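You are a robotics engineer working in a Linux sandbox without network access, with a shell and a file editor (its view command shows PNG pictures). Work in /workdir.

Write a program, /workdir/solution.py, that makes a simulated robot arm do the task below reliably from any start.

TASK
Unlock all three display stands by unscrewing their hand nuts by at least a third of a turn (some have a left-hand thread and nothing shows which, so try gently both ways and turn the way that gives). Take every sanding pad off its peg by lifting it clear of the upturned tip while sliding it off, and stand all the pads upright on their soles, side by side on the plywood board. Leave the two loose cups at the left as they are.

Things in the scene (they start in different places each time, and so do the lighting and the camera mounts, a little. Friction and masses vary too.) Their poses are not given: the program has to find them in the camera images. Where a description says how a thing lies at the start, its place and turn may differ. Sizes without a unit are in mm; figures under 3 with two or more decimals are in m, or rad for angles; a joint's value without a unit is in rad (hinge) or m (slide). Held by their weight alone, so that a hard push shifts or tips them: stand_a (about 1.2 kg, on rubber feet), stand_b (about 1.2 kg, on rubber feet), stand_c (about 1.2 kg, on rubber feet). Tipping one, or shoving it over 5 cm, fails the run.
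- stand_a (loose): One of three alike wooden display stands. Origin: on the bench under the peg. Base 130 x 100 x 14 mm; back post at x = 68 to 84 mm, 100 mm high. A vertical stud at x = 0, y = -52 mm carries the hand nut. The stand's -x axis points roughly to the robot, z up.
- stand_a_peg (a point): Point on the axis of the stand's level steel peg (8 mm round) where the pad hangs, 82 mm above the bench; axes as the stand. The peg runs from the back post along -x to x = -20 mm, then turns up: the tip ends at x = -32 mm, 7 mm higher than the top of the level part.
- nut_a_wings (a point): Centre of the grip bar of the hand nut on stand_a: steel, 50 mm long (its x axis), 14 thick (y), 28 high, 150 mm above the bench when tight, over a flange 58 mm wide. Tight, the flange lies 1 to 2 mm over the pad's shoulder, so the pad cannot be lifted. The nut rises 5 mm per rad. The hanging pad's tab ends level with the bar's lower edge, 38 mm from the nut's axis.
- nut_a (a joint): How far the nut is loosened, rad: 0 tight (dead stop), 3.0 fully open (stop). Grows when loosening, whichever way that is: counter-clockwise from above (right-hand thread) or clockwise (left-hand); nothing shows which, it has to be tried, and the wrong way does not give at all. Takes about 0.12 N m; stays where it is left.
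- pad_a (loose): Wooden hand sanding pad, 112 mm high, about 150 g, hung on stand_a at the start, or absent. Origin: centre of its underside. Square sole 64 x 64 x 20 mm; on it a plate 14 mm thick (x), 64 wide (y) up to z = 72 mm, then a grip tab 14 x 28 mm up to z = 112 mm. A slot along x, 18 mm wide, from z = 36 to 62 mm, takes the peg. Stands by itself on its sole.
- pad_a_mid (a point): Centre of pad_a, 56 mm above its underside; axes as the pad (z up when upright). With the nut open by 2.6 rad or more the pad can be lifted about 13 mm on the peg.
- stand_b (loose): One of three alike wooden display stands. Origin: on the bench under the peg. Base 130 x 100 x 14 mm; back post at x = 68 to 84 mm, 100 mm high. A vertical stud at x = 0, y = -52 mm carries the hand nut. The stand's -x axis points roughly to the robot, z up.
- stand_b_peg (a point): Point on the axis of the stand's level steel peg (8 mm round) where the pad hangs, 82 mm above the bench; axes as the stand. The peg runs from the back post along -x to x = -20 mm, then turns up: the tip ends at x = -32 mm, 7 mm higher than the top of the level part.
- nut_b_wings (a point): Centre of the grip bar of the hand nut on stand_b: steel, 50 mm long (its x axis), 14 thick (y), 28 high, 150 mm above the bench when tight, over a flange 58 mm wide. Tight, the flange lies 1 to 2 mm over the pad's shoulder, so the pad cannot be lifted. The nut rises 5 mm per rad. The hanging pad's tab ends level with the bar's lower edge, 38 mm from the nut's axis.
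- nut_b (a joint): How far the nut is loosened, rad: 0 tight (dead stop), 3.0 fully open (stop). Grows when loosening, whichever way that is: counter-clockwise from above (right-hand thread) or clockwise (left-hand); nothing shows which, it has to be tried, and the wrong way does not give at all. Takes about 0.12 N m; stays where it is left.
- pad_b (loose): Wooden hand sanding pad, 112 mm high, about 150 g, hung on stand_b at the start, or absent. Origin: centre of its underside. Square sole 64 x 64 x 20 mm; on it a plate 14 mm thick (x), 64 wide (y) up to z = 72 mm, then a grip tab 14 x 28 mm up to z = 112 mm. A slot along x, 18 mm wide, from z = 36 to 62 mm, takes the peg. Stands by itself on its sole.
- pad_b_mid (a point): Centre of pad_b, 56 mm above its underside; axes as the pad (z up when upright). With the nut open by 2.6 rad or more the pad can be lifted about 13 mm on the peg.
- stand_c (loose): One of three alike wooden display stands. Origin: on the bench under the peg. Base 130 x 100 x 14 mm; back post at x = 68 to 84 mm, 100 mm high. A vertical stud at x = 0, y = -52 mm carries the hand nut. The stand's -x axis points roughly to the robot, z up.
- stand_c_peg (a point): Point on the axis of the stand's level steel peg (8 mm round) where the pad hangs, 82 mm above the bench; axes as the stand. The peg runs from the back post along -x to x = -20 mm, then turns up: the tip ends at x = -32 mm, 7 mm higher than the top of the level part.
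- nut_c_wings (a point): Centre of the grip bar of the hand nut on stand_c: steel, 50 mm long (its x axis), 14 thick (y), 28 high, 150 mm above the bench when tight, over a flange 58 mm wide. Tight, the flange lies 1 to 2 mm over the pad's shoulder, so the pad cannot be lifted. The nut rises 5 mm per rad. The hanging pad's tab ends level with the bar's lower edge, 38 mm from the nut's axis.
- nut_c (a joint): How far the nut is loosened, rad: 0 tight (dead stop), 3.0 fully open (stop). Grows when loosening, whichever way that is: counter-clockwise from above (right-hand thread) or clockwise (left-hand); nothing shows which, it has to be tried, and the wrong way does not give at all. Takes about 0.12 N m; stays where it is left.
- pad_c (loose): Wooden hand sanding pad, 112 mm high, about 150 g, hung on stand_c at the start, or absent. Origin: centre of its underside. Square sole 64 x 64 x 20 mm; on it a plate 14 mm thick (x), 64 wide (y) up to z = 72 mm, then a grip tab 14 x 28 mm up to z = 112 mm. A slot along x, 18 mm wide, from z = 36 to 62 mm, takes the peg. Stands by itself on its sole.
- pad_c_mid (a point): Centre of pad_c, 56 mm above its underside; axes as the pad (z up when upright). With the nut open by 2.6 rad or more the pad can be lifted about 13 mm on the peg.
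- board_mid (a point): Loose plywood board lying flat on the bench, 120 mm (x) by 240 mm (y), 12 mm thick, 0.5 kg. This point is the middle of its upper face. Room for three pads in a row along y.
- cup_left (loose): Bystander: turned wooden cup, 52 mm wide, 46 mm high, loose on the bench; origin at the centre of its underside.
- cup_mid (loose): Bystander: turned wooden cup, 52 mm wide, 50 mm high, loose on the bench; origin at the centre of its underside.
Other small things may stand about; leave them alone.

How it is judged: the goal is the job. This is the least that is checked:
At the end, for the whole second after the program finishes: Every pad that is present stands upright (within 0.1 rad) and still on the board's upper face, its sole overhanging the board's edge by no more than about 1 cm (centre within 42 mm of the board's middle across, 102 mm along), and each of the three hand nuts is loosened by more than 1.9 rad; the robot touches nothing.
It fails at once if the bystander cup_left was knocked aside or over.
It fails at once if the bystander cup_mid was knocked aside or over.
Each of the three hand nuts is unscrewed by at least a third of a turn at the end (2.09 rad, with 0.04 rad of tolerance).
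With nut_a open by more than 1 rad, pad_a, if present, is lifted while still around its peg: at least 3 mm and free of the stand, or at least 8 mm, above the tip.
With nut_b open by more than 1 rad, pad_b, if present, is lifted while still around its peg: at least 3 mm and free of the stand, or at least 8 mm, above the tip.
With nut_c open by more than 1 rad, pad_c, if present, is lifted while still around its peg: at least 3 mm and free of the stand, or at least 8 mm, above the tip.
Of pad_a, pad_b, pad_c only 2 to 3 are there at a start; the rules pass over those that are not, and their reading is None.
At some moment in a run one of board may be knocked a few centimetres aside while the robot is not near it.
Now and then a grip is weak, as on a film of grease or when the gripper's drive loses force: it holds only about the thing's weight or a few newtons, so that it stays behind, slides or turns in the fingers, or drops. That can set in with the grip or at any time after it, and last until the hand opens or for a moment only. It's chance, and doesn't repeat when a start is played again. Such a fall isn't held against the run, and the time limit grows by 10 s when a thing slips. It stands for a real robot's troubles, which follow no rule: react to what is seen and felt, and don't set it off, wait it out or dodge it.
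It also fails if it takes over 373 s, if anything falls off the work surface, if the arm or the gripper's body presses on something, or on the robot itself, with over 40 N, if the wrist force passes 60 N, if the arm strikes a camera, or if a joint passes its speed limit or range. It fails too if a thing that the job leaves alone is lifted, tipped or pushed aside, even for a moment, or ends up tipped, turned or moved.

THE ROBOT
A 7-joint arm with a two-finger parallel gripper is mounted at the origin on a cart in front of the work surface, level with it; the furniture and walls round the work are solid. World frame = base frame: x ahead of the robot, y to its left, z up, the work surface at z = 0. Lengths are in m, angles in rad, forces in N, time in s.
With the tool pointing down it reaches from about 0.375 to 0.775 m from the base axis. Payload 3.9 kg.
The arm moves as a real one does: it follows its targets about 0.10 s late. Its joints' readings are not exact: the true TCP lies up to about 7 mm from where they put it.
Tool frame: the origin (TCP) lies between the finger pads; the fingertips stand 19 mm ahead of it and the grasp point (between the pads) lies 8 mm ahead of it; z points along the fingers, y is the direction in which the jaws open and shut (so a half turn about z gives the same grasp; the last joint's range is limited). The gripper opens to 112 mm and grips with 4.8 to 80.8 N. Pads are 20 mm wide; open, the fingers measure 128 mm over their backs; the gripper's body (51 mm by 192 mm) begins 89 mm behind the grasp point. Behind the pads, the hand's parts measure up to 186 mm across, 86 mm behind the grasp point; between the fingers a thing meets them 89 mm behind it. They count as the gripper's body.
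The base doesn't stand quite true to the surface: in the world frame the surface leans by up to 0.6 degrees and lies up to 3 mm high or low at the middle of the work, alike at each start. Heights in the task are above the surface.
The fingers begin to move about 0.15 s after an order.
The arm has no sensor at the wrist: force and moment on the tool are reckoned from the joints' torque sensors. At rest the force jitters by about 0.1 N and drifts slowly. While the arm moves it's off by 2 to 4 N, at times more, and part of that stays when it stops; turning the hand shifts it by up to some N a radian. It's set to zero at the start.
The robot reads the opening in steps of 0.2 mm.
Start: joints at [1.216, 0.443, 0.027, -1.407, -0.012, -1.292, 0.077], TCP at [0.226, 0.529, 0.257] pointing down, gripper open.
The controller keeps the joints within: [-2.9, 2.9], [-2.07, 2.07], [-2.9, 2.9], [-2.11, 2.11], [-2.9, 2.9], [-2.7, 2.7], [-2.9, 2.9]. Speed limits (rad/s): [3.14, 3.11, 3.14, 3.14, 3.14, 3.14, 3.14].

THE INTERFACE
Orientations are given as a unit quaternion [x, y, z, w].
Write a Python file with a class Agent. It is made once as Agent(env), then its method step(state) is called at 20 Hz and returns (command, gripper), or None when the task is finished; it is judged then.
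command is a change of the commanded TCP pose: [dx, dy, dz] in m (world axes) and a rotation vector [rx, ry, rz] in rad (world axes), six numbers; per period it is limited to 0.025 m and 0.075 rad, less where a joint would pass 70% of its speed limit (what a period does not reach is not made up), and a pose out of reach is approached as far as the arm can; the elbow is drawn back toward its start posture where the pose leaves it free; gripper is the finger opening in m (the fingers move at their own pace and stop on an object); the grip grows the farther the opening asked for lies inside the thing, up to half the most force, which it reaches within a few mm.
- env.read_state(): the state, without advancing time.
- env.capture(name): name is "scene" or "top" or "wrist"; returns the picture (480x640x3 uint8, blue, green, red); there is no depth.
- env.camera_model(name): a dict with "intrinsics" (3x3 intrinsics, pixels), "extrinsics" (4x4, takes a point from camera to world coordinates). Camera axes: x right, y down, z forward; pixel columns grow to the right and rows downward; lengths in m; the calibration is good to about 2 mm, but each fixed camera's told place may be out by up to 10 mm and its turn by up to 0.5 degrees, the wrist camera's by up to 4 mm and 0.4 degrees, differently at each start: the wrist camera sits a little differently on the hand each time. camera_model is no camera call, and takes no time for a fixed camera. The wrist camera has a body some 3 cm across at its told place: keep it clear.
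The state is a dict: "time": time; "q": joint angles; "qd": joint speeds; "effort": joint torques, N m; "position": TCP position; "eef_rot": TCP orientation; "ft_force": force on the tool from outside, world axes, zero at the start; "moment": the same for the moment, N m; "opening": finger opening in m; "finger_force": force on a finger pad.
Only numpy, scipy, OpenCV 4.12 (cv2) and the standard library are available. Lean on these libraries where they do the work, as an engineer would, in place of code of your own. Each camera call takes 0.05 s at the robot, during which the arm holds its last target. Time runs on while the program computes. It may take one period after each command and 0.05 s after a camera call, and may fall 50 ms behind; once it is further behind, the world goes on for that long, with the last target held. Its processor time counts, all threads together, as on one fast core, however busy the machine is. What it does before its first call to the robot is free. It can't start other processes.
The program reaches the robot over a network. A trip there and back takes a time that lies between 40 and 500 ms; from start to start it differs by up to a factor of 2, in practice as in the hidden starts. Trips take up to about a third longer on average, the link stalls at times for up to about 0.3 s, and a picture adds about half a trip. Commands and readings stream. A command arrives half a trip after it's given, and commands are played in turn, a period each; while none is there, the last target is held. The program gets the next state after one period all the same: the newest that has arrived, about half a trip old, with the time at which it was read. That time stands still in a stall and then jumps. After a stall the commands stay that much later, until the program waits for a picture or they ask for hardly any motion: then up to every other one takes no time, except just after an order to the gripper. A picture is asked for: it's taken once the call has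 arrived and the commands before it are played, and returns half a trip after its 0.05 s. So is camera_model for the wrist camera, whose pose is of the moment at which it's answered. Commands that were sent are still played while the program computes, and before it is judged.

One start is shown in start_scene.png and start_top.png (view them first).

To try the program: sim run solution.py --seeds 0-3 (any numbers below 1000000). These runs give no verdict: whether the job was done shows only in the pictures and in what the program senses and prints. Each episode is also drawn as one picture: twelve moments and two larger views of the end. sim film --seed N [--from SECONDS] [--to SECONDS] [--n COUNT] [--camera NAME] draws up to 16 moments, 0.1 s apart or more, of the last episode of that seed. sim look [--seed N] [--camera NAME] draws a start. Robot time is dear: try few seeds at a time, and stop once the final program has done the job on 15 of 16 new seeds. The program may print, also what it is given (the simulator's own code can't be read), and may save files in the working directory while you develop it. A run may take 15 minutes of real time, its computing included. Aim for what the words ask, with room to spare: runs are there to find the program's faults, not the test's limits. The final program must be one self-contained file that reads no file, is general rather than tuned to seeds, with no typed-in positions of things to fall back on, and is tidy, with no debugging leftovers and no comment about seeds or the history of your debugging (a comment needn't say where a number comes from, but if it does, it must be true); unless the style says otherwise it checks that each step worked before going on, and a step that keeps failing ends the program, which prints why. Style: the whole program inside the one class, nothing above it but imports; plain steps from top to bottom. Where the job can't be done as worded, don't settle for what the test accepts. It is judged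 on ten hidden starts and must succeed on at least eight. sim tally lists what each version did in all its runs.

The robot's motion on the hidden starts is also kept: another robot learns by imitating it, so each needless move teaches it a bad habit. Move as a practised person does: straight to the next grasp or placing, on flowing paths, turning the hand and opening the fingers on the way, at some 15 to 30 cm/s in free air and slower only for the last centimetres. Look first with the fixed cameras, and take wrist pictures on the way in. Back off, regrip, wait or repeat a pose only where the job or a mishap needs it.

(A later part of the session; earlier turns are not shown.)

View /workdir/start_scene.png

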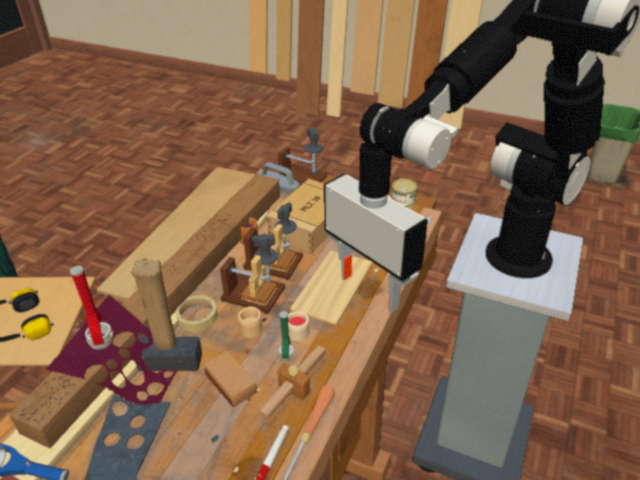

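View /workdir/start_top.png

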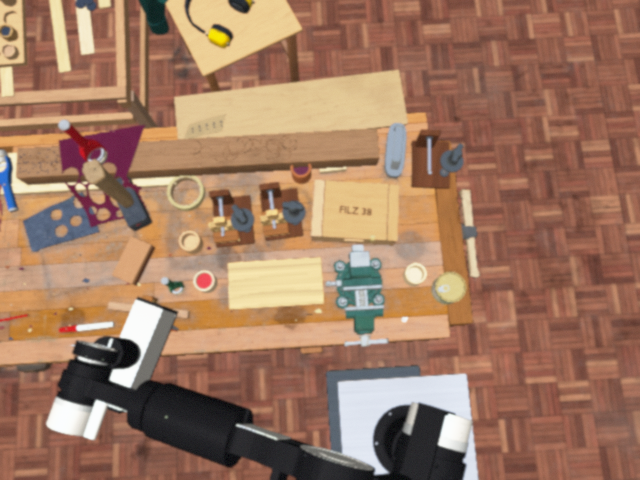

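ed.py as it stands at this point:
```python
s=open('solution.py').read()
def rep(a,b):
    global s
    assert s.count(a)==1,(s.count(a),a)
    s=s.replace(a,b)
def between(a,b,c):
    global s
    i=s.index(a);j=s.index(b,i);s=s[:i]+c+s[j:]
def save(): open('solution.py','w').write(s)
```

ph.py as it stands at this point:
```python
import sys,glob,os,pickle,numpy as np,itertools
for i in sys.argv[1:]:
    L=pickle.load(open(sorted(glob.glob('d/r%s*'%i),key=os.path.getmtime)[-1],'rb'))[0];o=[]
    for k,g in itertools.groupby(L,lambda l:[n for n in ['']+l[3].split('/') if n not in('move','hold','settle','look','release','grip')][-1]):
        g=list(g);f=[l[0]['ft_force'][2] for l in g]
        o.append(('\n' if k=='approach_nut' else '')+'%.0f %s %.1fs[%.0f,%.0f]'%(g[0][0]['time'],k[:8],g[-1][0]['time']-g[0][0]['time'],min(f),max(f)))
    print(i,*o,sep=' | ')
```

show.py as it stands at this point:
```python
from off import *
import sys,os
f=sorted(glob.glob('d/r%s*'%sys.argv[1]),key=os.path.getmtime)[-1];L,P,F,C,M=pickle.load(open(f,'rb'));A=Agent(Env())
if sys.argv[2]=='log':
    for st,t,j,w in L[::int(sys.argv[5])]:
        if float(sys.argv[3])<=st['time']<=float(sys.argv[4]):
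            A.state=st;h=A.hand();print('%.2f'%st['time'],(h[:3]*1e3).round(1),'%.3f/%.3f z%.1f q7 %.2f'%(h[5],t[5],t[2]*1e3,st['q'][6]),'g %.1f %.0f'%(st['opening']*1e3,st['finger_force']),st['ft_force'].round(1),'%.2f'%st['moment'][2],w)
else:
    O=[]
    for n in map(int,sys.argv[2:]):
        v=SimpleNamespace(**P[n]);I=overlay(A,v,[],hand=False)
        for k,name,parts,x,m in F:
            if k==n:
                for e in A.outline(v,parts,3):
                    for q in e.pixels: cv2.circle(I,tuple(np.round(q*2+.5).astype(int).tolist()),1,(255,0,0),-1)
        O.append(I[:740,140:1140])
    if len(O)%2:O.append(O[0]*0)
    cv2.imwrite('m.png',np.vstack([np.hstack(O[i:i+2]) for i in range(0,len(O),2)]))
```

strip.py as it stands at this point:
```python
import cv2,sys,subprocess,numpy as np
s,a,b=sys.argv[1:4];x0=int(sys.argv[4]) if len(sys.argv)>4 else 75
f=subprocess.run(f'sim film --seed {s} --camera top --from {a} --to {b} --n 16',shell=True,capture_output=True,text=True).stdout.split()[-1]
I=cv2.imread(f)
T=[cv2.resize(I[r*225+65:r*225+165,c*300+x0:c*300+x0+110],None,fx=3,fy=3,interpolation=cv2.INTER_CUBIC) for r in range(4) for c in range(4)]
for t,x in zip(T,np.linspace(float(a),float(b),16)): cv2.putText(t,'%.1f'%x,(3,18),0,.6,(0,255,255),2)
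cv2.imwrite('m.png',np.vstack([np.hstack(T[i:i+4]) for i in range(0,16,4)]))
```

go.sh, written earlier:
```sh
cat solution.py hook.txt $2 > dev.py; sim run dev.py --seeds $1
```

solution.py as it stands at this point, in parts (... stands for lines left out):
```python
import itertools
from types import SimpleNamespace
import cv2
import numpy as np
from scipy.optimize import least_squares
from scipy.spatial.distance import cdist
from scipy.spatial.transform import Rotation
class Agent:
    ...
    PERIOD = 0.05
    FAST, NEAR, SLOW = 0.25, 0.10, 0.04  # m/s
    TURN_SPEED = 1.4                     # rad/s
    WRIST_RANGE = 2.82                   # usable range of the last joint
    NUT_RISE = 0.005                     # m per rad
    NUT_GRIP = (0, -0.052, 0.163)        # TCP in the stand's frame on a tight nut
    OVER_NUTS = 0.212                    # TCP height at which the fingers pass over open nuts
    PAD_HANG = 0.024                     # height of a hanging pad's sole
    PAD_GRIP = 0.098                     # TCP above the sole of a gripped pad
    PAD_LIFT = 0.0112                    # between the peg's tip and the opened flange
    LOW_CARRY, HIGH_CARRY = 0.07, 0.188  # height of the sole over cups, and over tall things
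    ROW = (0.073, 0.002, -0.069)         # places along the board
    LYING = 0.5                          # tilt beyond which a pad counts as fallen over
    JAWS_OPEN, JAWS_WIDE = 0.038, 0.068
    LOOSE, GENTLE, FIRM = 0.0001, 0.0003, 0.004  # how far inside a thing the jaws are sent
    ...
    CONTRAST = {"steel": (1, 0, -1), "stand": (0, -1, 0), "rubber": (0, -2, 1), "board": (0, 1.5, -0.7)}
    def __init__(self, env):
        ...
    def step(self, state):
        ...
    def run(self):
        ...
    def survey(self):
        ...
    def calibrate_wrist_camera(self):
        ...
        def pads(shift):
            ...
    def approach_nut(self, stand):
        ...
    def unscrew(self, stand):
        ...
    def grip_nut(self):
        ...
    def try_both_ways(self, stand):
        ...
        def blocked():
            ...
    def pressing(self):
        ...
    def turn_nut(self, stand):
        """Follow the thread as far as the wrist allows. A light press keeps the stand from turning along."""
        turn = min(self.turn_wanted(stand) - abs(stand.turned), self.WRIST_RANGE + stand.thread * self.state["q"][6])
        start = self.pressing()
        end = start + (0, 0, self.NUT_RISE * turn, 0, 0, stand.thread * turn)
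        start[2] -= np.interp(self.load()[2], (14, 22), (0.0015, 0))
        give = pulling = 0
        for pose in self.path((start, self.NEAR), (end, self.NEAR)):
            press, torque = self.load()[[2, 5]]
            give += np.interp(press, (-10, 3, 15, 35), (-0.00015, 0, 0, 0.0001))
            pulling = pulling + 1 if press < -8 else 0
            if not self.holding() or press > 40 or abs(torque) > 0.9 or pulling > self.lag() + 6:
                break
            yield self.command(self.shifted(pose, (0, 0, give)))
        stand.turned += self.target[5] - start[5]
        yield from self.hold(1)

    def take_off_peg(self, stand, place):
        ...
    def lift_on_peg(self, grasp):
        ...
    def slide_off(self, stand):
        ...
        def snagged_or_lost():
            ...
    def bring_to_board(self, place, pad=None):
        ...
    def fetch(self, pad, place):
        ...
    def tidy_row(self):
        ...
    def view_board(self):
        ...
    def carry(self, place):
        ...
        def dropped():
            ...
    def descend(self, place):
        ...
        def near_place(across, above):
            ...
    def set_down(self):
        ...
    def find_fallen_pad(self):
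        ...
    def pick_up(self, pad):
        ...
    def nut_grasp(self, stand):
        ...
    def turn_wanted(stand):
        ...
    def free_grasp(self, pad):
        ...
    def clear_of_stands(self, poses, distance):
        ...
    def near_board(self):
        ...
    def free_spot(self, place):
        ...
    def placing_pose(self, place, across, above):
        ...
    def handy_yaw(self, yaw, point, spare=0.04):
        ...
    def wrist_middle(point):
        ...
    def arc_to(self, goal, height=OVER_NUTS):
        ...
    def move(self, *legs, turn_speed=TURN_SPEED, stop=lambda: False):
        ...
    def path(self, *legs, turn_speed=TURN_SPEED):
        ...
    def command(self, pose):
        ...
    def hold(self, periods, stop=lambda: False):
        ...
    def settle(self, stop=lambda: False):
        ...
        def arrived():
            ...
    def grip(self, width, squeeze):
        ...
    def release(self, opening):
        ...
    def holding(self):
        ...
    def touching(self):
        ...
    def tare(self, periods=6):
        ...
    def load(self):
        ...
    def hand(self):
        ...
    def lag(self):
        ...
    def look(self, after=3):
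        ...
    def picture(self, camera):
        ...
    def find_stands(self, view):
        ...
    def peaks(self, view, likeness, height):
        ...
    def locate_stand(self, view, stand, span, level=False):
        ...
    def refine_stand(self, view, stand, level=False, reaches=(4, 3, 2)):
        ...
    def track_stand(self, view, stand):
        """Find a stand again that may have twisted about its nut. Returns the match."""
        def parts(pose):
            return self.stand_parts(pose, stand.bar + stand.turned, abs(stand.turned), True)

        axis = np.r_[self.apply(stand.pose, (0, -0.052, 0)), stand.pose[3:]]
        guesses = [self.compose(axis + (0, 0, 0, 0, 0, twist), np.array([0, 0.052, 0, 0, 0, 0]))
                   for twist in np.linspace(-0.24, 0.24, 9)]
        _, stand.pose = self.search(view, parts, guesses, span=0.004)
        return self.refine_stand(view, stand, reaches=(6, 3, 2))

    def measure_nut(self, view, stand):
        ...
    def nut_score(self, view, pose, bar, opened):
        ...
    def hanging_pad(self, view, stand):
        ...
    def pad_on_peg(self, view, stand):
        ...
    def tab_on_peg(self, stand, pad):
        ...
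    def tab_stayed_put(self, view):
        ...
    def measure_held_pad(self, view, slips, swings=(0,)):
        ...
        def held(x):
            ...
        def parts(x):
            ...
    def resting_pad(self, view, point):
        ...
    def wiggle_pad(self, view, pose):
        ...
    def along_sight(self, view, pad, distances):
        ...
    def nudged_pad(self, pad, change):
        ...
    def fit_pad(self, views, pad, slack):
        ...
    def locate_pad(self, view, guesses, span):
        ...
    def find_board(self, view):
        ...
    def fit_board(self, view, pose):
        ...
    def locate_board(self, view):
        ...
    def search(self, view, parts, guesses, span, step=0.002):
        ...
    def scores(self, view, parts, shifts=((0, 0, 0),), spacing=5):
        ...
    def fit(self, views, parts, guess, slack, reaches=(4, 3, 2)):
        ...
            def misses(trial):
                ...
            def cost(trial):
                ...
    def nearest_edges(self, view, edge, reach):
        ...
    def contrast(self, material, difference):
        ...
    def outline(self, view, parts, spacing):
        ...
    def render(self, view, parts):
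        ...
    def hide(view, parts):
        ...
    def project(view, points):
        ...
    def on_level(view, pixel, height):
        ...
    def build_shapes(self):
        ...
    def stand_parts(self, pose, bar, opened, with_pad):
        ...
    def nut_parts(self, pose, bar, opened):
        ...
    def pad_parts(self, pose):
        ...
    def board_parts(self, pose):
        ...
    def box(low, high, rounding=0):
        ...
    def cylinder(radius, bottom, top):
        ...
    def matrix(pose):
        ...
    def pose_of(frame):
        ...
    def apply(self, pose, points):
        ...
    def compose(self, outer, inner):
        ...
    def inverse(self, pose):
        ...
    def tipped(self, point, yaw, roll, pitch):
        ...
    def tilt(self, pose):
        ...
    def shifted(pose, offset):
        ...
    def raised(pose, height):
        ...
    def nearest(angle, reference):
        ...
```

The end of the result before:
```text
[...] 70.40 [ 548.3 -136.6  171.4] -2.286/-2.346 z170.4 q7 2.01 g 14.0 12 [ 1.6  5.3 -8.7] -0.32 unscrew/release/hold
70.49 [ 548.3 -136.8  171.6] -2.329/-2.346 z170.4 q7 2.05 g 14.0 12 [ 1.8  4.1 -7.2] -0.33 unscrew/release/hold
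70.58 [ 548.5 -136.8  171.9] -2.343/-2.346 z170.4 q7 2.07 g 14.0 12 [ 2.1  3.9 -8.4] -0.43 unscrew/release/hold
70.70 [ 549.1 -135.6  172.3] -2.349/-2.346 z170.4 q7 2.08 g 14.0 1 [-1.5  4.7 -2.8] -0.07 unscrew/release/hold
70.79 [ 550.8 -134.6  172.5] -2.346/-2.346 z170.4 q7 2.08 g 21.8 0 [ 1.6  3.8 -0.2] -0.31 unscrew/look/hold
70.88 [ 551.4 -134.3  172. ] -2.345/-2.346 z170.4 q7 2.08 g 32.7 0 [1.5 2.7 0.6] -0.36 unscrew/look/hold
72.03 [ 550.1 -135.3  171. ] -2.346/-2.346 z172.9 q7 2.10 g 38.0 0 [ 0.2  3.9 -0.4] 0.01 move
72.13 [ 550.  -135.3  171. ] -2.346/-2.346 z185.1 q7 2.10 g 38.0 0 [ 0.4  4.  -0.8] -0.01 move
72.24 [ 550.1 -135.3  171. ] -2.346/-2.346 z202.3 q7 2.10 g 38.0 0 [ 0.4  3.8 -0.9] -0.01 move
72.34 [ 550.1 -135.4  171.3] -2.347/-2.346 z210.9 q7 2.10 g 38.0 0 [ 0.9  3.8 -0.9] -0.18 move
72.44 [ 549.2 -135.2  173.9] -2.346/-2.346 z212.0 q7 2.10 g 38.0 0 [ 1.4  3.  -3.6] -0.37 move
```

```bash
cd /workdir && python3 - <<'E'
import pickle,numpy as np
for f in ('19614_20948','20617_21338','18389_21337','18387_21771','18213_23691'):
    L=pickle.load(open('d/r%s.pkl'%f,'rb'))[0]
    on=np.array(['turn_nut' in l[3] for l in L]).astype(int);d=np.diff(on)
    print(f)
    for a,b in zip(np.flatnonzero(d>0),np.flatnonzero(d<0)):
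        if b-a<25: continue
        x=(L[b][1][2]-L[a][1][2]-.005*abs(L[b][1][5]-L[a][1][5]))*1e3
        print(' y%.2f s%+d dz%+.1f'%(L[a][1][1],np.sign(L[b][1][5]-L[a][1][5]),x),' '.join('%3.0f'%l[0]['ft_force'][2] for l in L[a:b+14:3]))
E
```

```text
19614_20948
 y0.37 s+1 dz+2.8  31  30  30  31  30  30  26  26  25  24  25  22  23  22  21  21  22   3
 y0.24 s-1 dz-2.5   2  -8  -9  -9  -7  -5  -4  -4  -4  -4  -3  -2  -2  -1  -0  -0   1   1  10  18
 y-0.16 s-1 dz-1.0  11  14  14  11   3 -10 -10 -11 -10  -9  -8  -6  -6  -4   6   0
20617_21338
 y0.37 s+1 dz+0.9  21  21  21  21  22  21  22  21  19  20  19  19  20  19  18  20  24   1
 y0.25 s-1 dz-2.6  -8   4   4   4   6  20  19  18  17  17  16  14  13  14  18  -2
 y-0.13 s-1 dz-0.5  14  15  15  16  19  19  22  20  21  19  19  18  16  17  16  16  15  16  17  27   2
18389_21337
 y0.42 s-1 dz-2.6   8   7   7   7  14  -4  -5  -4  -5  -4  -2  -1   2   2
 y0.41 s-1 dz-1.2   2   5   6   8   9  14  15  15  14  14  13  14  17   1
 y0.27 s-1 dz-2.3 -10   4   4   4   5  19  21  20  22  21  22  20  19  21  21  19  18  18  21  32
 y-0.14 s+1 dz-0.8  12  12  12  14  17  18  16  15  16  15  14  15  15  -2
 y-0.13 s+1 dz-1.0   2   6   8  10  10  13  13  12  11  12  11  11  10  13  -1
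18387_21771
 y0.37 s-1 dz-1.1  -0  -4  -4   5   8   8   7   6   5   5   2   2   4   6  -1
 y0.24 s-1 dz+0.2  12  12  12  16  18  17  18  14  15  13  11  10  10  10   8   7   8  23   1   1
 y-0.13 s+1 dz+0.5   9   9   9  12  13  12  10   9   7   7   5   6   0  -0
 y-0.13 s+1 dz+0.2   3   5   8  10  14  12  11   9   8   7   6   6   9   0
18213_23691
 y0.37 s+1 dz+2.1  27  28  28  29  24  22  21  22  20  22  21  21  21  19  20  23   3
 y0.24 s-1 dz-1.8   6   7   7   7   9  14  -5  -5  -7  -6  -7  -5  -4  -2  -1  -3
 y-0.14 s-1 dz-0.1  12  12  12  11  16  14  11   6   4   2   2   1  -0   1  -0   0   4  25   0
```

```bash
cd /workdir && cp solution.py v15.py && python3 - <<'E'
from ed import *
rep("np.interp(press, (-10, 3, 15, 35), (-0.00015, 0, 0, 0.0001))","np.interp(press, (-10, 0, 7, 15, 35), (-0.0002, -0.0001, 0, 0, 0.0001))")
rep('''        guesses = [self.compose(axis + (0, 0, 0, 0, 0, twist), np.array([0, 0.052, 0, 0, 0, 0]))
                   for twist in np.linspace(-0.24, 0.24, 9)]
''','''        twists = stand.thread * np.arange(-0.18, 0.67, 0.06) if stand.thread else np.arange(-0.24, 0.25, 0.06)
        guesses = [self.compose(axis + (0, 0, 0, 0, 0, twist), np.array([0, 0.052, 0, 0, 0, 0])) for twist in twists]
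''')
save()
E
sh go.sh 107 > o.txt; grep -E "peaks|ran|locate_stand|measure_nut|Nut|Done|Stop" o.txt; ID=$(grep -o "ID [0-9_]*" o.txt | cut -c4-); python3 ph.py $ID
```

```text
seed 107: ran (80.31 s, 2.27 s of it while the program computed)
  peaks (forces smoothed over 0.04 s; joint_speed as a share of its limit): {'wrist_N': 29.48, 'joint_speed': 0.53}
    4.1 #2 locate_stand th0 [539.8 422.2   0.5  10.5   6.7 106.3  -3.5] 0.96
    13.5 #6 measure_nut th1 [ 544.7  420.6   -0.6    2.6    6.1    5.8 2180.4] 0.94
    20.9 #7 measure_nut th1 [ 545.2  420.3   -0.1   11.9    2.5    3.  2833.6] 0.96
    Nut unscrewed by 2.83 rad, right-hand.
    38.0 #15 locate_stand th0 [567.7 296.2  -2.4   4.9  -1.9 -48.9 -48.2] 0.99
    45.6 #17 measure_nut th-1 [  564.1   295.4    -2.7     0.4     4.3    -9.2 -1967. ] 0.90
    52.6 #18 measure_nut th-1 [  565.3   296.4    -0.9    10.4    -3.8   -11.4 -2821.6] 0.96
    Nut unscrewed by 2.82 rad, left-hand.
    67.3 #23 locate_stand th0 [552.9 -82.7  -2.   19.4  -4.1 -64.2   4.6] 0.99
    74.2 #25 measure_nut th-1 [  567.9   -85.1    -3.     12.1    -2.3  -343.9 -2202.7] 0.94
    77.5 #26 measure_nut th-1 [  565.7   -86.4    -4.3    15.      2.4  -374.  -2473. ] 0.96
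    Nut unscrewed by 2.47 rad, left-hand.
    Done: three nuts unscrewed, 2 pads on the board.
18213_23903 | 
0 approach 3.3s[-1,2] | 3 unscrew 1.9s[-0,2] | 5 grip_nut 0.8s[-0,3] | 6 try_both 3.6s[3,28] | 10 turn_nut 2.3s[20,28] | 12 unscrew 5.1s[-4,27] | 18 grip_nut 1.1s[-1,1] | 19 turn_nut 0.7s[2,13] | 20 unscrew 0.8s[0,10] | 20 lift_on_ 5.2s[-4,3] | 26 take_off 0.7s[-3,3] | 26 lift_on_ 2.9s[-3,2] | 29 slide_of 2.1s[-3,-1] | 31 carry 0.1s[-3,-2] | 32 descend 2.1s[-3,-1] | 34 set_down 0.9s[-2,13] | 
35 approach 2.8s[-3,2] | 37 unscrew 1.8s[-1,2] | 39 grip_nut 0.7s[-0,2] | 40 try_both 1.9s[1,11] | 42 turn_nut 2.2s[-8,12] | 44 unscrew 4.9s[-2,13] | 49 grip_nut 1.0s[-2,1] | 50 turn_nut 1.0s[2,14] | 51 unscrew 0.7s[-2,11] | 52 lift_on_ 4.9s[-3,2] | 57 slide_of 2.0s[-3,-1] | 59 carry 0.1s[-2,-1] | 59 descend 2.1s[-3,1] | 61 set_down 2.0s[-2,14] | 
63 approach 3.3s[-3,2] | 67 unscrew 1.7s[-1,2] | 69 grip_nut 0.8s[0,4] | 69 try_both 0.8s[5,11] | 70 turn_nut 2.6s[2,18] | 73 unscrew 1.9s[-0,31] | 75 grip_nut 0.8s[-1,2] | 76 turn_nut 0.5s[3,17] | 76 unscrew 0.7s[-9,13] | 77  1.6s[-3,1]
```

```bash
cd /workdir && python3 show.py 18213_23903 log 23.5 29 5 | cut -c1-130; python3 show.py 18213_23903 log 70.5 73.6 2 | cut -c1-130; python3 strip.py 107 70.6 73.6 140
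```

View /workdir/m.png

```text
24.09 [545.6 419.2 122.3] 1.574/1.574 z126.0 q7 -0.80 g 13.8 24 [ 2.   1.2 -1.8] 0.62 take_off_peg/lift_on_peg/move
24.31 [545.8 419.3 122.5] 1.574/1.574 z133.0 q7 -0.80 g 13.8 24 [ 1.8  1.1 -2.4] 0.59 take_off_peg/lift_on_peg/move
24.59 [545.5 419.3 125.6] 1.574/1.574 z133.2 q7 -0.80 g 13.8 24 [ 2.3  1.8 -2.9] 0.84 take_off_peg/lift_on_peg/look/hold
25.28 [545.6 419.2 133.8] 1.574/1.574 z129.2 q7 -0.81 g 13.8 24 [ 1.8  1.6 -3. ] 0.67 take_off_peg/lift_on_peg/move
25.55 [545.6 419.1 133.9] 1.574/1.574 z124.9 q7 -0.81 g 13.8 24 [ 2.4  1.7 -3.3] 0.82 take_off_peg/lift_on_peg/move
25.74 [546.6 419.7 134. ] 1.573/1.574 z124.9 q7 -0.81 g 13.8 24 [ 2.4  0.6 -2.7] 0.58 take_off_peg/release/hold
26.05 [547.  419.7 128.8] 1.573/1.574 z124.9 q7 -0.81 g 13.8 24 [4.6 2.  2.5] 1.14 take_off_peg/release/hold
26.30 [545.5 419.2 125.7] 1.574/1.574 z124.9 q7 -0.81 g 34.8 0 [2.5 1.5 0.9] 0.79 take_off_peg/look/hold
27.13 [545.3 418.9 125.1] 1.574/1.575 z122.3 q7 -0.81 g 38.0 0 [1.9 2.4 1.3] 0.83 take_off_peg/lift_on_peg/move
27.40 [545.1 418.9 124.5] 1.574/1.575 z121.7 q7 -0.81 g 38.0 0 [1.6 1.5 1.4] 0.70 take_off_peg/lift_on_peg/settle/hold
27.65 [546.6 420.4 121.9] 1.575/1.575 z121.7 q7 -0.82 g 38.0 0 [ 2.5  1.4 -0.3] 0.76 take_off_peg/lift_on_peg/look/hold
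27.90 [547.5 420.  122.1] 1.574/1.575 z121.7 q7 -0.82 g 38.0 0 [ 2.6  1.3 -1.1] 0.79 take_off_peg/lift_on_peg/look/hold
28.60 [547.1 420.1 122.6] 1.575/1.575 z122.1 q7 -0.82 g 13.8 40 [ 2.4  0.9 -2.7] 0.63 take_off_peg/lift_on_peg/move
28.82 [547.1 420.2 122.4] 1.575/1.575 z129.6 q7 -0.82 g 13.8 40 [1.3 0.4 1. ] 0.48 take_off_peg/lift_on_peg/move
70.89 [ 548.7 -137.8  159.6] 0.359/0.321 z158.3 q7 -0.55 g 14.0 11 [ 0.1  0.2 10.4] 0.56 unscrew/turn_nut
70.99 [ 548.7 -137.8  159.6] 0.359/0.226 z158.3 q7 -0.55 g 14.0 11 [-0.1  0.  10.3] 0.58 unscrew/turn_nut
71.11 [ 548.7 -137.8  159.6] 0.359/0.092 z158.9 q7 -0.55 g 14.0 11 [ 0.   0.2 10.4] 0.59 unscrew/turn_nut
71.21 [ 548.7 -137.8  159.6] 0.356/-0.048 z159.7 q7 -0.54 g 14.0 11 [ 0.1 -0.  10.7] 0.52 unscrew/turn_nut
71.32 [ 548.8 -137.9  159.7] 0.320/-0.188 z160.5 q7 -0.51 g 14.0 12 [-1.2 -0.1 15.3] 0.51 unscrew/turn_nut
71.42 [ 549.1 -138.2  160.1] 0.232/-0.328 z161.2 q7 -0.43 g 14.0 13 [-4.   0.8 17.7] 0.40 unscrew/turn_nut
71.51 [ 549.6 -138.2  160.5] 0.116/-0.468 z162.0 q7 -0.33 g 14.0 13 [-2.7  0.7 13.3] 0.25 unscrew/turn_nut
71.61 [ 549.9 -137.7  160.9] -0.021/-0.608 z162.8 q7 -0.21 g 14.0 12 [-1.4  1.4 11.3] 0.14 unscrew/turn_nut
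71.72 [ 550.  -137.3  161.3] -0.171/-0.748 z163.6 q7 -0.07 g 14.0 12 [-0.5  2.7  8.2] -0.07 unscrew/turn_nut
71.79 [ 550.  -137.   161.6] -0.276/-0.888 z164.4 q7 0.03 g 14.0 12 [-0.8  2.8  6.3] -0.17 unscrew/turn_nut
71.91 [ 550.  -136.9  162.1] -0.439/-1.028 z165.1 q7 0.18 g 14.0 12 [-0.4  3.7  4.9] -0.36 unscrew/turn_nut
72.00 [ 549.9 -136.9  162.7] -0.568/-1.168 z165.8 q7 0.29 g 14.0 12 [-0.9  4.   5.7] -0.52 unscrew/turn_nut
72.11 [ 549.9 -137.   163.4] -0.707/-1.308 z166.5 q7 0.42 g 14.0 12 [0.4 3.  3.9] -0.16 unscrew/turn_nut
72.21 [ 549.8 -136.9  164. ] -0.828/-1.448 z167.1 q7 0.53 g 14.0 12 [0.1 3.3 2.2] -0.41 unscrew/turn_nut
72.32 [ 549.8 -137.   164.8] -0.977/-1.588 z167.8 q7 0.67 g 14.0 12 [-0.7  3.   2.9] -0.20 unscrew/turn_nut
72.42 [ 549.7 -137.   165.4] -1.116/-1.728 z168.4 q7 0.80 g 14.0 12 [0.1 3.  1.5] -0.27 unscrew/turn_nut
72.52 [ 549.7 -137.   166.1] -1.256/-1.868 z169.0 q7 0.93 g 14.0 12 [-1.3  3.5  3.3] -0.14 unscrew/turn_nut
72.61 [ 549.6 -137.   166.8] -1.385/-1.990 z169.6 q7 1.05 g 14.0 12 [-0.9  4.3  2.8] -0.37 unscrew/turn_nut
72.72 [ 549.6 -137.   167.5] -1.536/-2.055 z169.8 q7 1.19 g 14.0 12 [0.3 3.3 5.4] -0.31 unscrew/turn_nut
72.79 [ 549.5 -137.   168. ] -1.641/-2.067 z169.8 q7 1.28 g 14.0 12 [-1.1  3.1  4.7] 0.06 unscrew/turn_nut
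72.90 [ 549.5 -137.   168.8] -1.793/-2.067 z169.8 q7 1.43 g 14.0 12 [-1.9  4.1  5.8] 0.19 unscrew/release/hold
72.96 [ 549.5 -137.   169.1] -1.872/-2.067 z169.8 q7 1.50 g 14.0 12 [-0.9  4.2  6.6] -0.04 unscrew/release/hold
73.08 [ 549.5 -137.1  169.8] -2.003/-2.067 z169.8 q7 1.62 g 14.0 12 [-1.4  6.   7.5] 0.01 unscrew/release/hold
73.20 [ 549.5 -137.   169.9] -2.055/-2.067 z169.8 q7 1.68 g 14.0 13 [-2.5  4.5 13.9] 0.10 unscrew/release/hold
73.29 [ 549.8 -137.1  169.7] -2.063/-2.067 z169.8 q7 1.69 g 14.0 16 [-3.8  5.7 30.5] 0.03 unscrew/release/hold
73.42 [ 550.4 -135.7  168.8] -2.064/-2.067 z169.8 q7 1.70 g 17.4 0 [0.4 3.7 0.3] -0.32 unscrew/release/hold
73.50 [ 550.1 -134.7  167.1] -2.064/-2.067 z169.8 q7 1.71 g 26.6 0 [ 0.3  2.8 -0.4] -0.15 unscrew/look/hold
```

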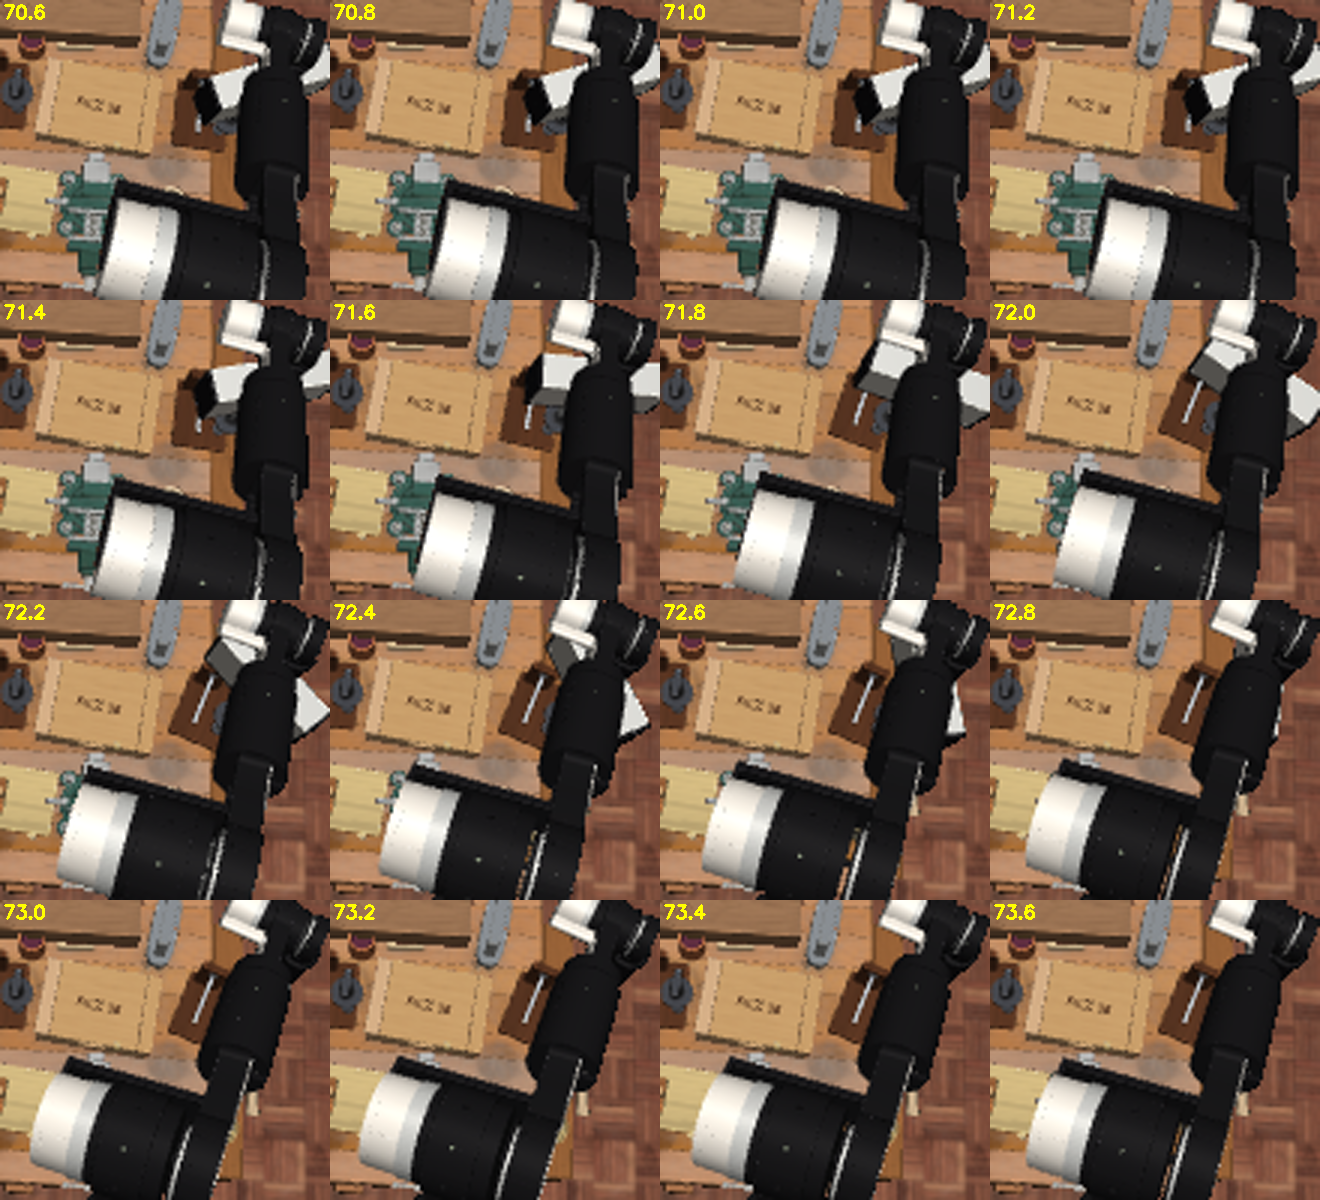

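```bash
cd /workdir && python3 - <<'E'
import pickle,numpy as np,glob,os
np.set_printoptions(precision=1,suppress=True,linewidth=200)
for f in sorted(glob.glob('d/r*.pkl'),key=os.path.getmtime)[3:]:
    L,P,F,C,M=pickle.load(open(f,'rb'));print(f)
    last=None
    for n,name,parts,x,m in F:
        if len(x)!=7 or n<2: continue
        t=P[n]['st']['time']
        if name.startswith('locate'): print('  stand',x[:6]*1e3,end='')
        elif name.startswith('measure'):
            z=[l[0]['ft_force'][2] for l in L if last[0]<l[0]['time']<t and 'turn_nut' in l[3]]
            if len(z)>20: print(' | twist %.0f press mean %.0f max %.0f'%((x[5]-last[1][5])*1e3*np.sign(x[6]),np.mean(z[8:]),max(z)))
        else: print(' try lean %.0f'%(x[3]*1e3),end='')
        last=t,x
E
python3 show.py 18213_23903 8 9 23 25
```

View /workdir/m.png

```text
d/r56218_19346.pkl
  stand [530.8 425.6  -0.7   7.6   2.   96.9] try lean -16 try lean -12 try lean -4d/r20644_19541.pkl
  stand [530.8 425.6  -0.8   7.3   1.8  97.2] try lean 8 | twist 11 press mean -0 max 14
  stand [558.6 300.8  -2.1   8.4   2.5  10.9] try lean 8 | twist 2 press mean 1 max 18
  stand [ 527.2  -82.    -1.8   15.1    8.  -330.2] try lean 19 | twist 39 press mean 9 max 12
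 try lean 20d/r19614_19541.pkl
  stand [546.8 427.2  -0.8   5.    0.1 -88.7] try lean 8 | twist -1 press mean 30 max 40
 try lean 9  stand [544.  292.6  -2.3   3.2   0.  -84.3] try lean 4 | twist -1 press mean 3 max 21
  stand [ 510.7 -103.1   -4.    14.1   -2.8  226.2] try lean 19 try lean 14 try lean 16 try lean 16 try lean 14 | twist -4 press mean 9 max 11
d/r18372_19863.pkl
  stand [519.2 424.6  -2.1   4.    0.7 -52.3] try lean 5 | twist 89 press mean -8 max 1
d/r20916_19859.pkl
  stand [515.7 429.6  -1.4   6.1   2.7 -15.8] try lean -0 | twist -1 press mean 3 max 5
  stand [562.7 295.   -0.7   4.7   7.2 -88.9] try lean 7 | twist -1 press mean 27 max 36
  stand [549.5 -77.3  -3.7  15.2   0.8 -45.7] try lean 13 try lean 13 | twist -6 press mean 5 max 13
d/r21094_19859.pkl
  stand [519.5 426.6  -0.7   8.6   2.9  22.9] try lean 2 | twist 11 press mean 3 max 4
  stand [533.2 293.9  -0.5  10.2   0.9   6.9] try lean 9 | twist -2 press mean 6 max 8
  stand [ 541.6  -91.3   -1.8   16.2    4.2 -166.1] try lean 22 try lean 22 try lean 18 try lean 16 | twist 0 press mean 6 max 8
 | twist 18 press mean 1 max 8
d/r18984_20224.pkl
  stand [564.5 429.2  -1.3   9.6   1.8  75.9] try lean 3 | twist -17 press mean -7 max -5
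 | twist 2 press mean 5 max 8
  stand [559.2 293.9  -1.    7.6   5.7 -32.4] try lean 8 | twist 9 press mean 14 max 21
  stand [611.9 -97.3  -3.2  18.1  -0.6  31.3] try lean 18 try lean 9 try lean 14 try lean 5 | twist 13 press mean -4 max -0
d/r18372_20225.pkl
  stand [518.7 425.4  -2.    5.1   0.8 -53.2] try lean 4 try lean -8 | twist 4 press mean 1 max 4
 | twist -2 press mean 5 max 8
  stand [576.7 297.8  -1.    8.4   2.8 -95.2] try lean 8 | twist 8 press mean 5 max 13
  stand [ 572.1 -101.5   -4.    21.3    1.8  -10.1] try lean 18 try lean 16 try lean 8 | twist 29 press mean -1 max 1
d/r19614_20948.pkl
  stand [546.7 427.3  -0.5   5.   -0.4 -87.8] try lean 7 | twist 0 press mean 25 max 33
  stand [543.1 293.2  -2.5   2.9   0.7 -78.8] try lean 0 | twist 31 press mean -4 max -0
  stand [ 511.  -102.3   -4.    14.7    0.7  227.4] try lean 18 | twist 19 press mean -7 max 14
d/r20617_21338.pkl
  stand [531.2 425.8  -1.    2.7   2.7  32.4] try lean 4 | twist -1 press mean 20 max 23
  stand [563.  302.2  -1.6  10.5   6.8 -38.6] try lean 6 | twist -2 press mean 15 max 20
 | twist 1 press mean 13 max 16
 try lean 13  stand [ 558.   -80.7   -3.2   11.4    0.9 -279.5] try lean 13 | twist 1 press mean 18 max 22
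d/r18389_21337.pkl
  stand [ 467.9  467.    -2.2    1.7    3.6 -120.8] try lean 1 | twist 12 press mean -1 max 14
 | twist -1 press mean 13 max 16
  stand [469.7 324.4  -2.2   4.3  -2.8 -63.4] try lean 2 | twist 3 press mean 19 max 22
  stand [533.7 -82.1  -2.9   9.3  -4.3 -24.1] try lean 12 try lean 13 | twist 17 press mean 16 max 18
 | twist 48 press mean 12 max 14
d/r18387_21771.pkl
  stand [561.7 425.   -1.9   1.2   5.5 -79.3] try lean -0 | twist 6 press mean 6 max 9
 | twist 2 press mean 10 max 13
  stand [537.6 290.7  -1.    0.2  -1.2 -95.6] try lean 3 | twist -2 press mean 13 max 19
 try lean 8  stand [617.9 -78.7  -2.9  10.9  -5.  -74.7] try lean 13 | twist 20 press mean 10 max 13
 | twist 20 press mean 10 max 15
d/r18213_23691.pkl
  stand [540.2 421.2  -0.3  10.1   7.1 104.6] try lean 12 | twist -2 press mean 22 max 29
  stand [567.9 295.8  -2.4   6.   -1.5 -50.2] try lean 6 | twist 17 press mean -2 max 14
  stand [552.2 -82.5  -3.   20.2  -2.2 -64.6] try lean 20 | twist 282 press mean 5 max 16
d/r18213_23903.pkl
  stand [539.8 422.2   0.5  10.5   6.7 106.3] try lean 12 try lean 13 try lean 13 | twist -3 press mean 22 max 28
 try lean 12  stand [567.7 296.2  -2.4   4.9  -1.9 -48.9] try lean 6 | twist 19 press mean -2 max 12
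  stand [552.9 -82.7  -2.   19.4  -4.1 -64.2] try lean 20 | twist 276 press mean 7 max 18
```

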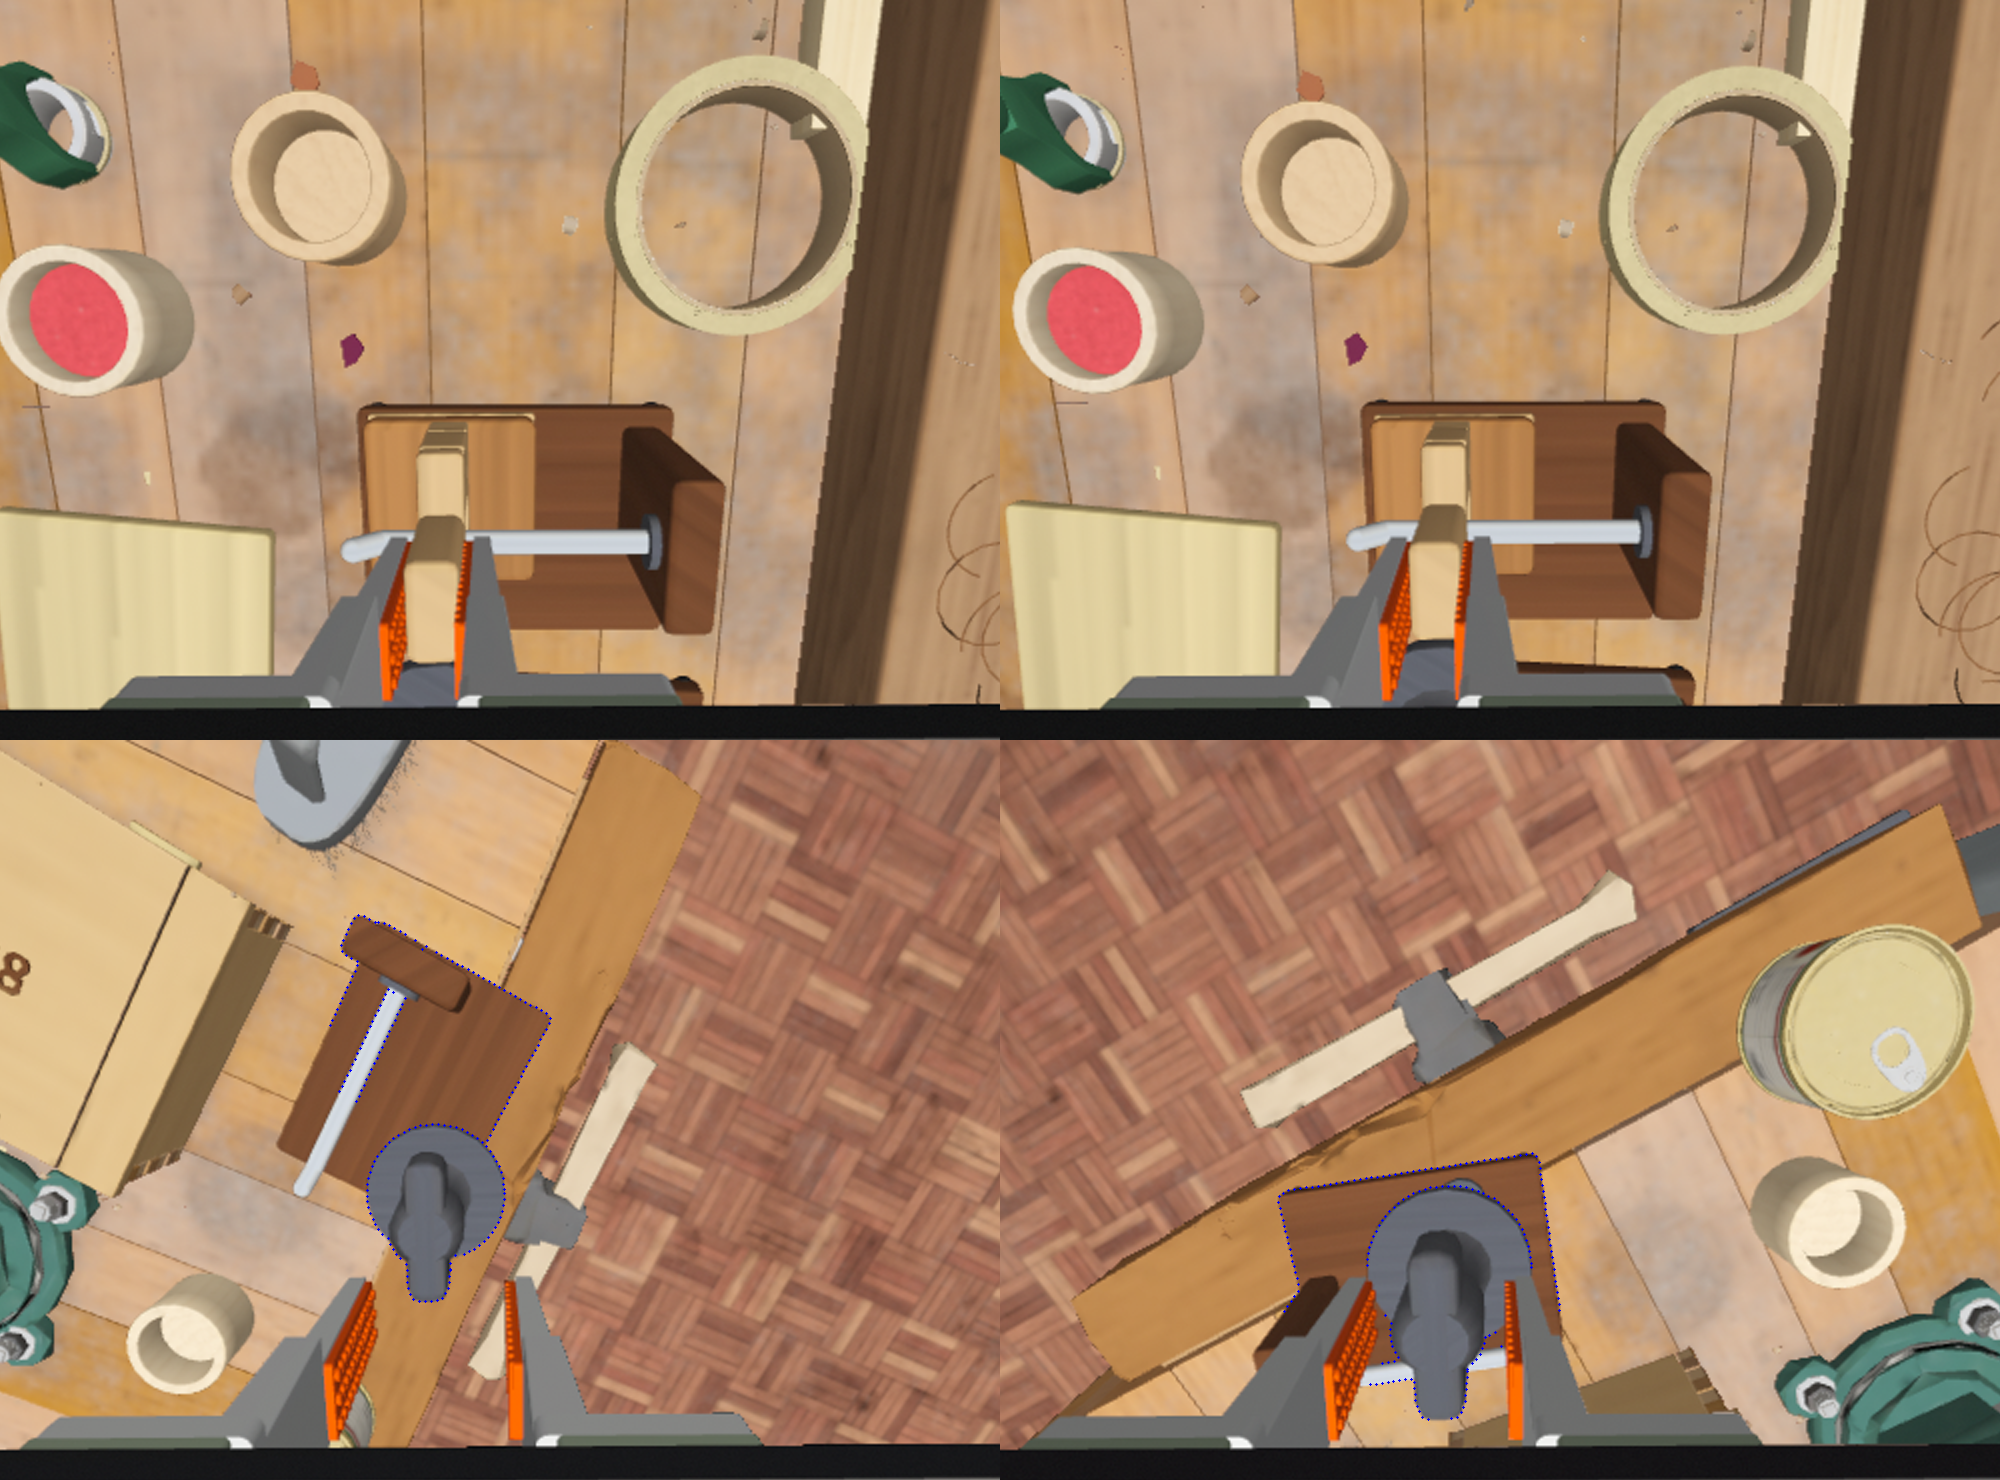

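```bash
cd /workdir && python3 - <<'E'
from ed import *
rep("np.interp(press, (-10, 0, 7, 15, 35), (-0.0002, -0.0001, 0, 0, 0.0001))","np.interp(press, (-10, 3, 15, 35), (-0.00015, 0, 0, 0.0001))")
save()
import re
t=open('solution.py').read()
print('unused',[n for n in re.findall(r'def (\w+)',t)+re.findall(r'\b[A-Z_]{4,}\b',t)+re.findall(r'self\.(\w+) =',t) if len(re.findall(r'\b%s\b'%n,t))<2],max(map(len,t.splitlines())),re.findall(r'(?i)seed|debug|open\(',t))
E
diff v15.py solution.py; sim run solution.py --seeds 112-115 | grep -v drawn; sim tally | tail -1
```

```text
unused ['__init__', 'TM_SQDIFF', 'INTER_LINEAR'] 120 []
622,623c622,623
<         guesses = [self.compose(axis + (0, 0, 0, 0, 0, twist), np.array([0, 0.052, 0, 0, 0, 0]))
<                    for twist in np.linspace(-0.24, 0.24, 9)]
---
>         twists = stand.thread * np.arange(-0.18, 0.67, 0.06) if stand.thread else np.arange(-0.24, 0.25, 0.06)
>         guesses = [self.compose(axis + (0, 0, 0, 0, 0, twist), np.array([0, 0.052, 0, 0, 0, 0])) for twist in twists]
seed 112: ran (69.8 s, 2.33 s of it while the program computed)
  peaks (forces smoothed over 0.04 s; joint_speed as a share of its limit): {'wrist_N': 32.59, 'joint_speed': 0.63}
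  printed:
    Nut unscrewed by 2.82 rad, left-hand.
    Pad stands at [ 0. 74.] mm from the board's middle.
    Nut unscrewed by 2.73 rad, left-hand.
    Pad stands at [0. 3.] mm from the board's middle.
    Nut unscrewed by 2.33 rad, right-hand.
    Done: three nuts unscrewed, 2 pads on the board.
seed 113: ran (90.49 s, 2.27 s of it while the program computed)
  peaks (forces smoothed over 0.04 s; joint_speed as a share of its limit): {'wrist_N': 35.8, 'joint_speed': 0.61}
  printed:
    Nut unscrewed by 2.84 rad, left-hand.
    Pad stands at [ 0. 74.] mm from the board's middle.
    Nut unscrewed by 2.83 rad, left-hand.
    Pad stands at [0. 3.] mm from the board's middle.
    Nut unscrewed by 2.77 rad, right-hand.
    Pad stands at [  1. -69.] mm from the board's middle.
    Done: three nuts unscrewed, 3 pads on the board.
seed 114: ran (72.86 s, 2.27 s of it while the program computed)
  peaks (forces smoothed over 0.04 s; joint_speed as a share of its limit): {'wrist_N': 28.1, 'joint_speed': 0.49}
  printed:
    Nut unscrewed by 2.71 rad, left-hand.
    Pad stands at [-0. 73.] mm from the board's middle.
    Nut unscrewed by 2.84 rad, right-hand.
    Pad stands at [-1.  1.] mm from the board's middle.
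    Nut unscrewed by 2.48 rad, left-hand.
    Done: three nuts unscrewed, 2 pads on the board.
seed 115: ran (89.94 s, 2.52 s of it while the program computed)
  peaks (forces smoothed over 0.04 s; joint_speed as a share of its limit): {'wrist_N': 32.22, 'joint_speed': 0.45}
  printed:
    Nut unscrewed by 2.85 rad, left-hand.
    Pad stands at [ 1. 74.] mm from the board's middle.
    Nut unscrewed by 2.83 rad, left-hand.
    Pad stands at [0. 2.] mm from the board's middle.
    Nut unscrewed by 2.81 rad, right-hand.
    Pad stands at [  1. -69.] mm from the board's middle.
    Done: three nuts unscrewed, 3 pads on the board.
4 run
version 18, solution.py as it stands: 4 runs, on seeds 112-115; peak wrist force 36 N, highest fall 0 mm, largest shift of a thing to be left alone 0 mm
```

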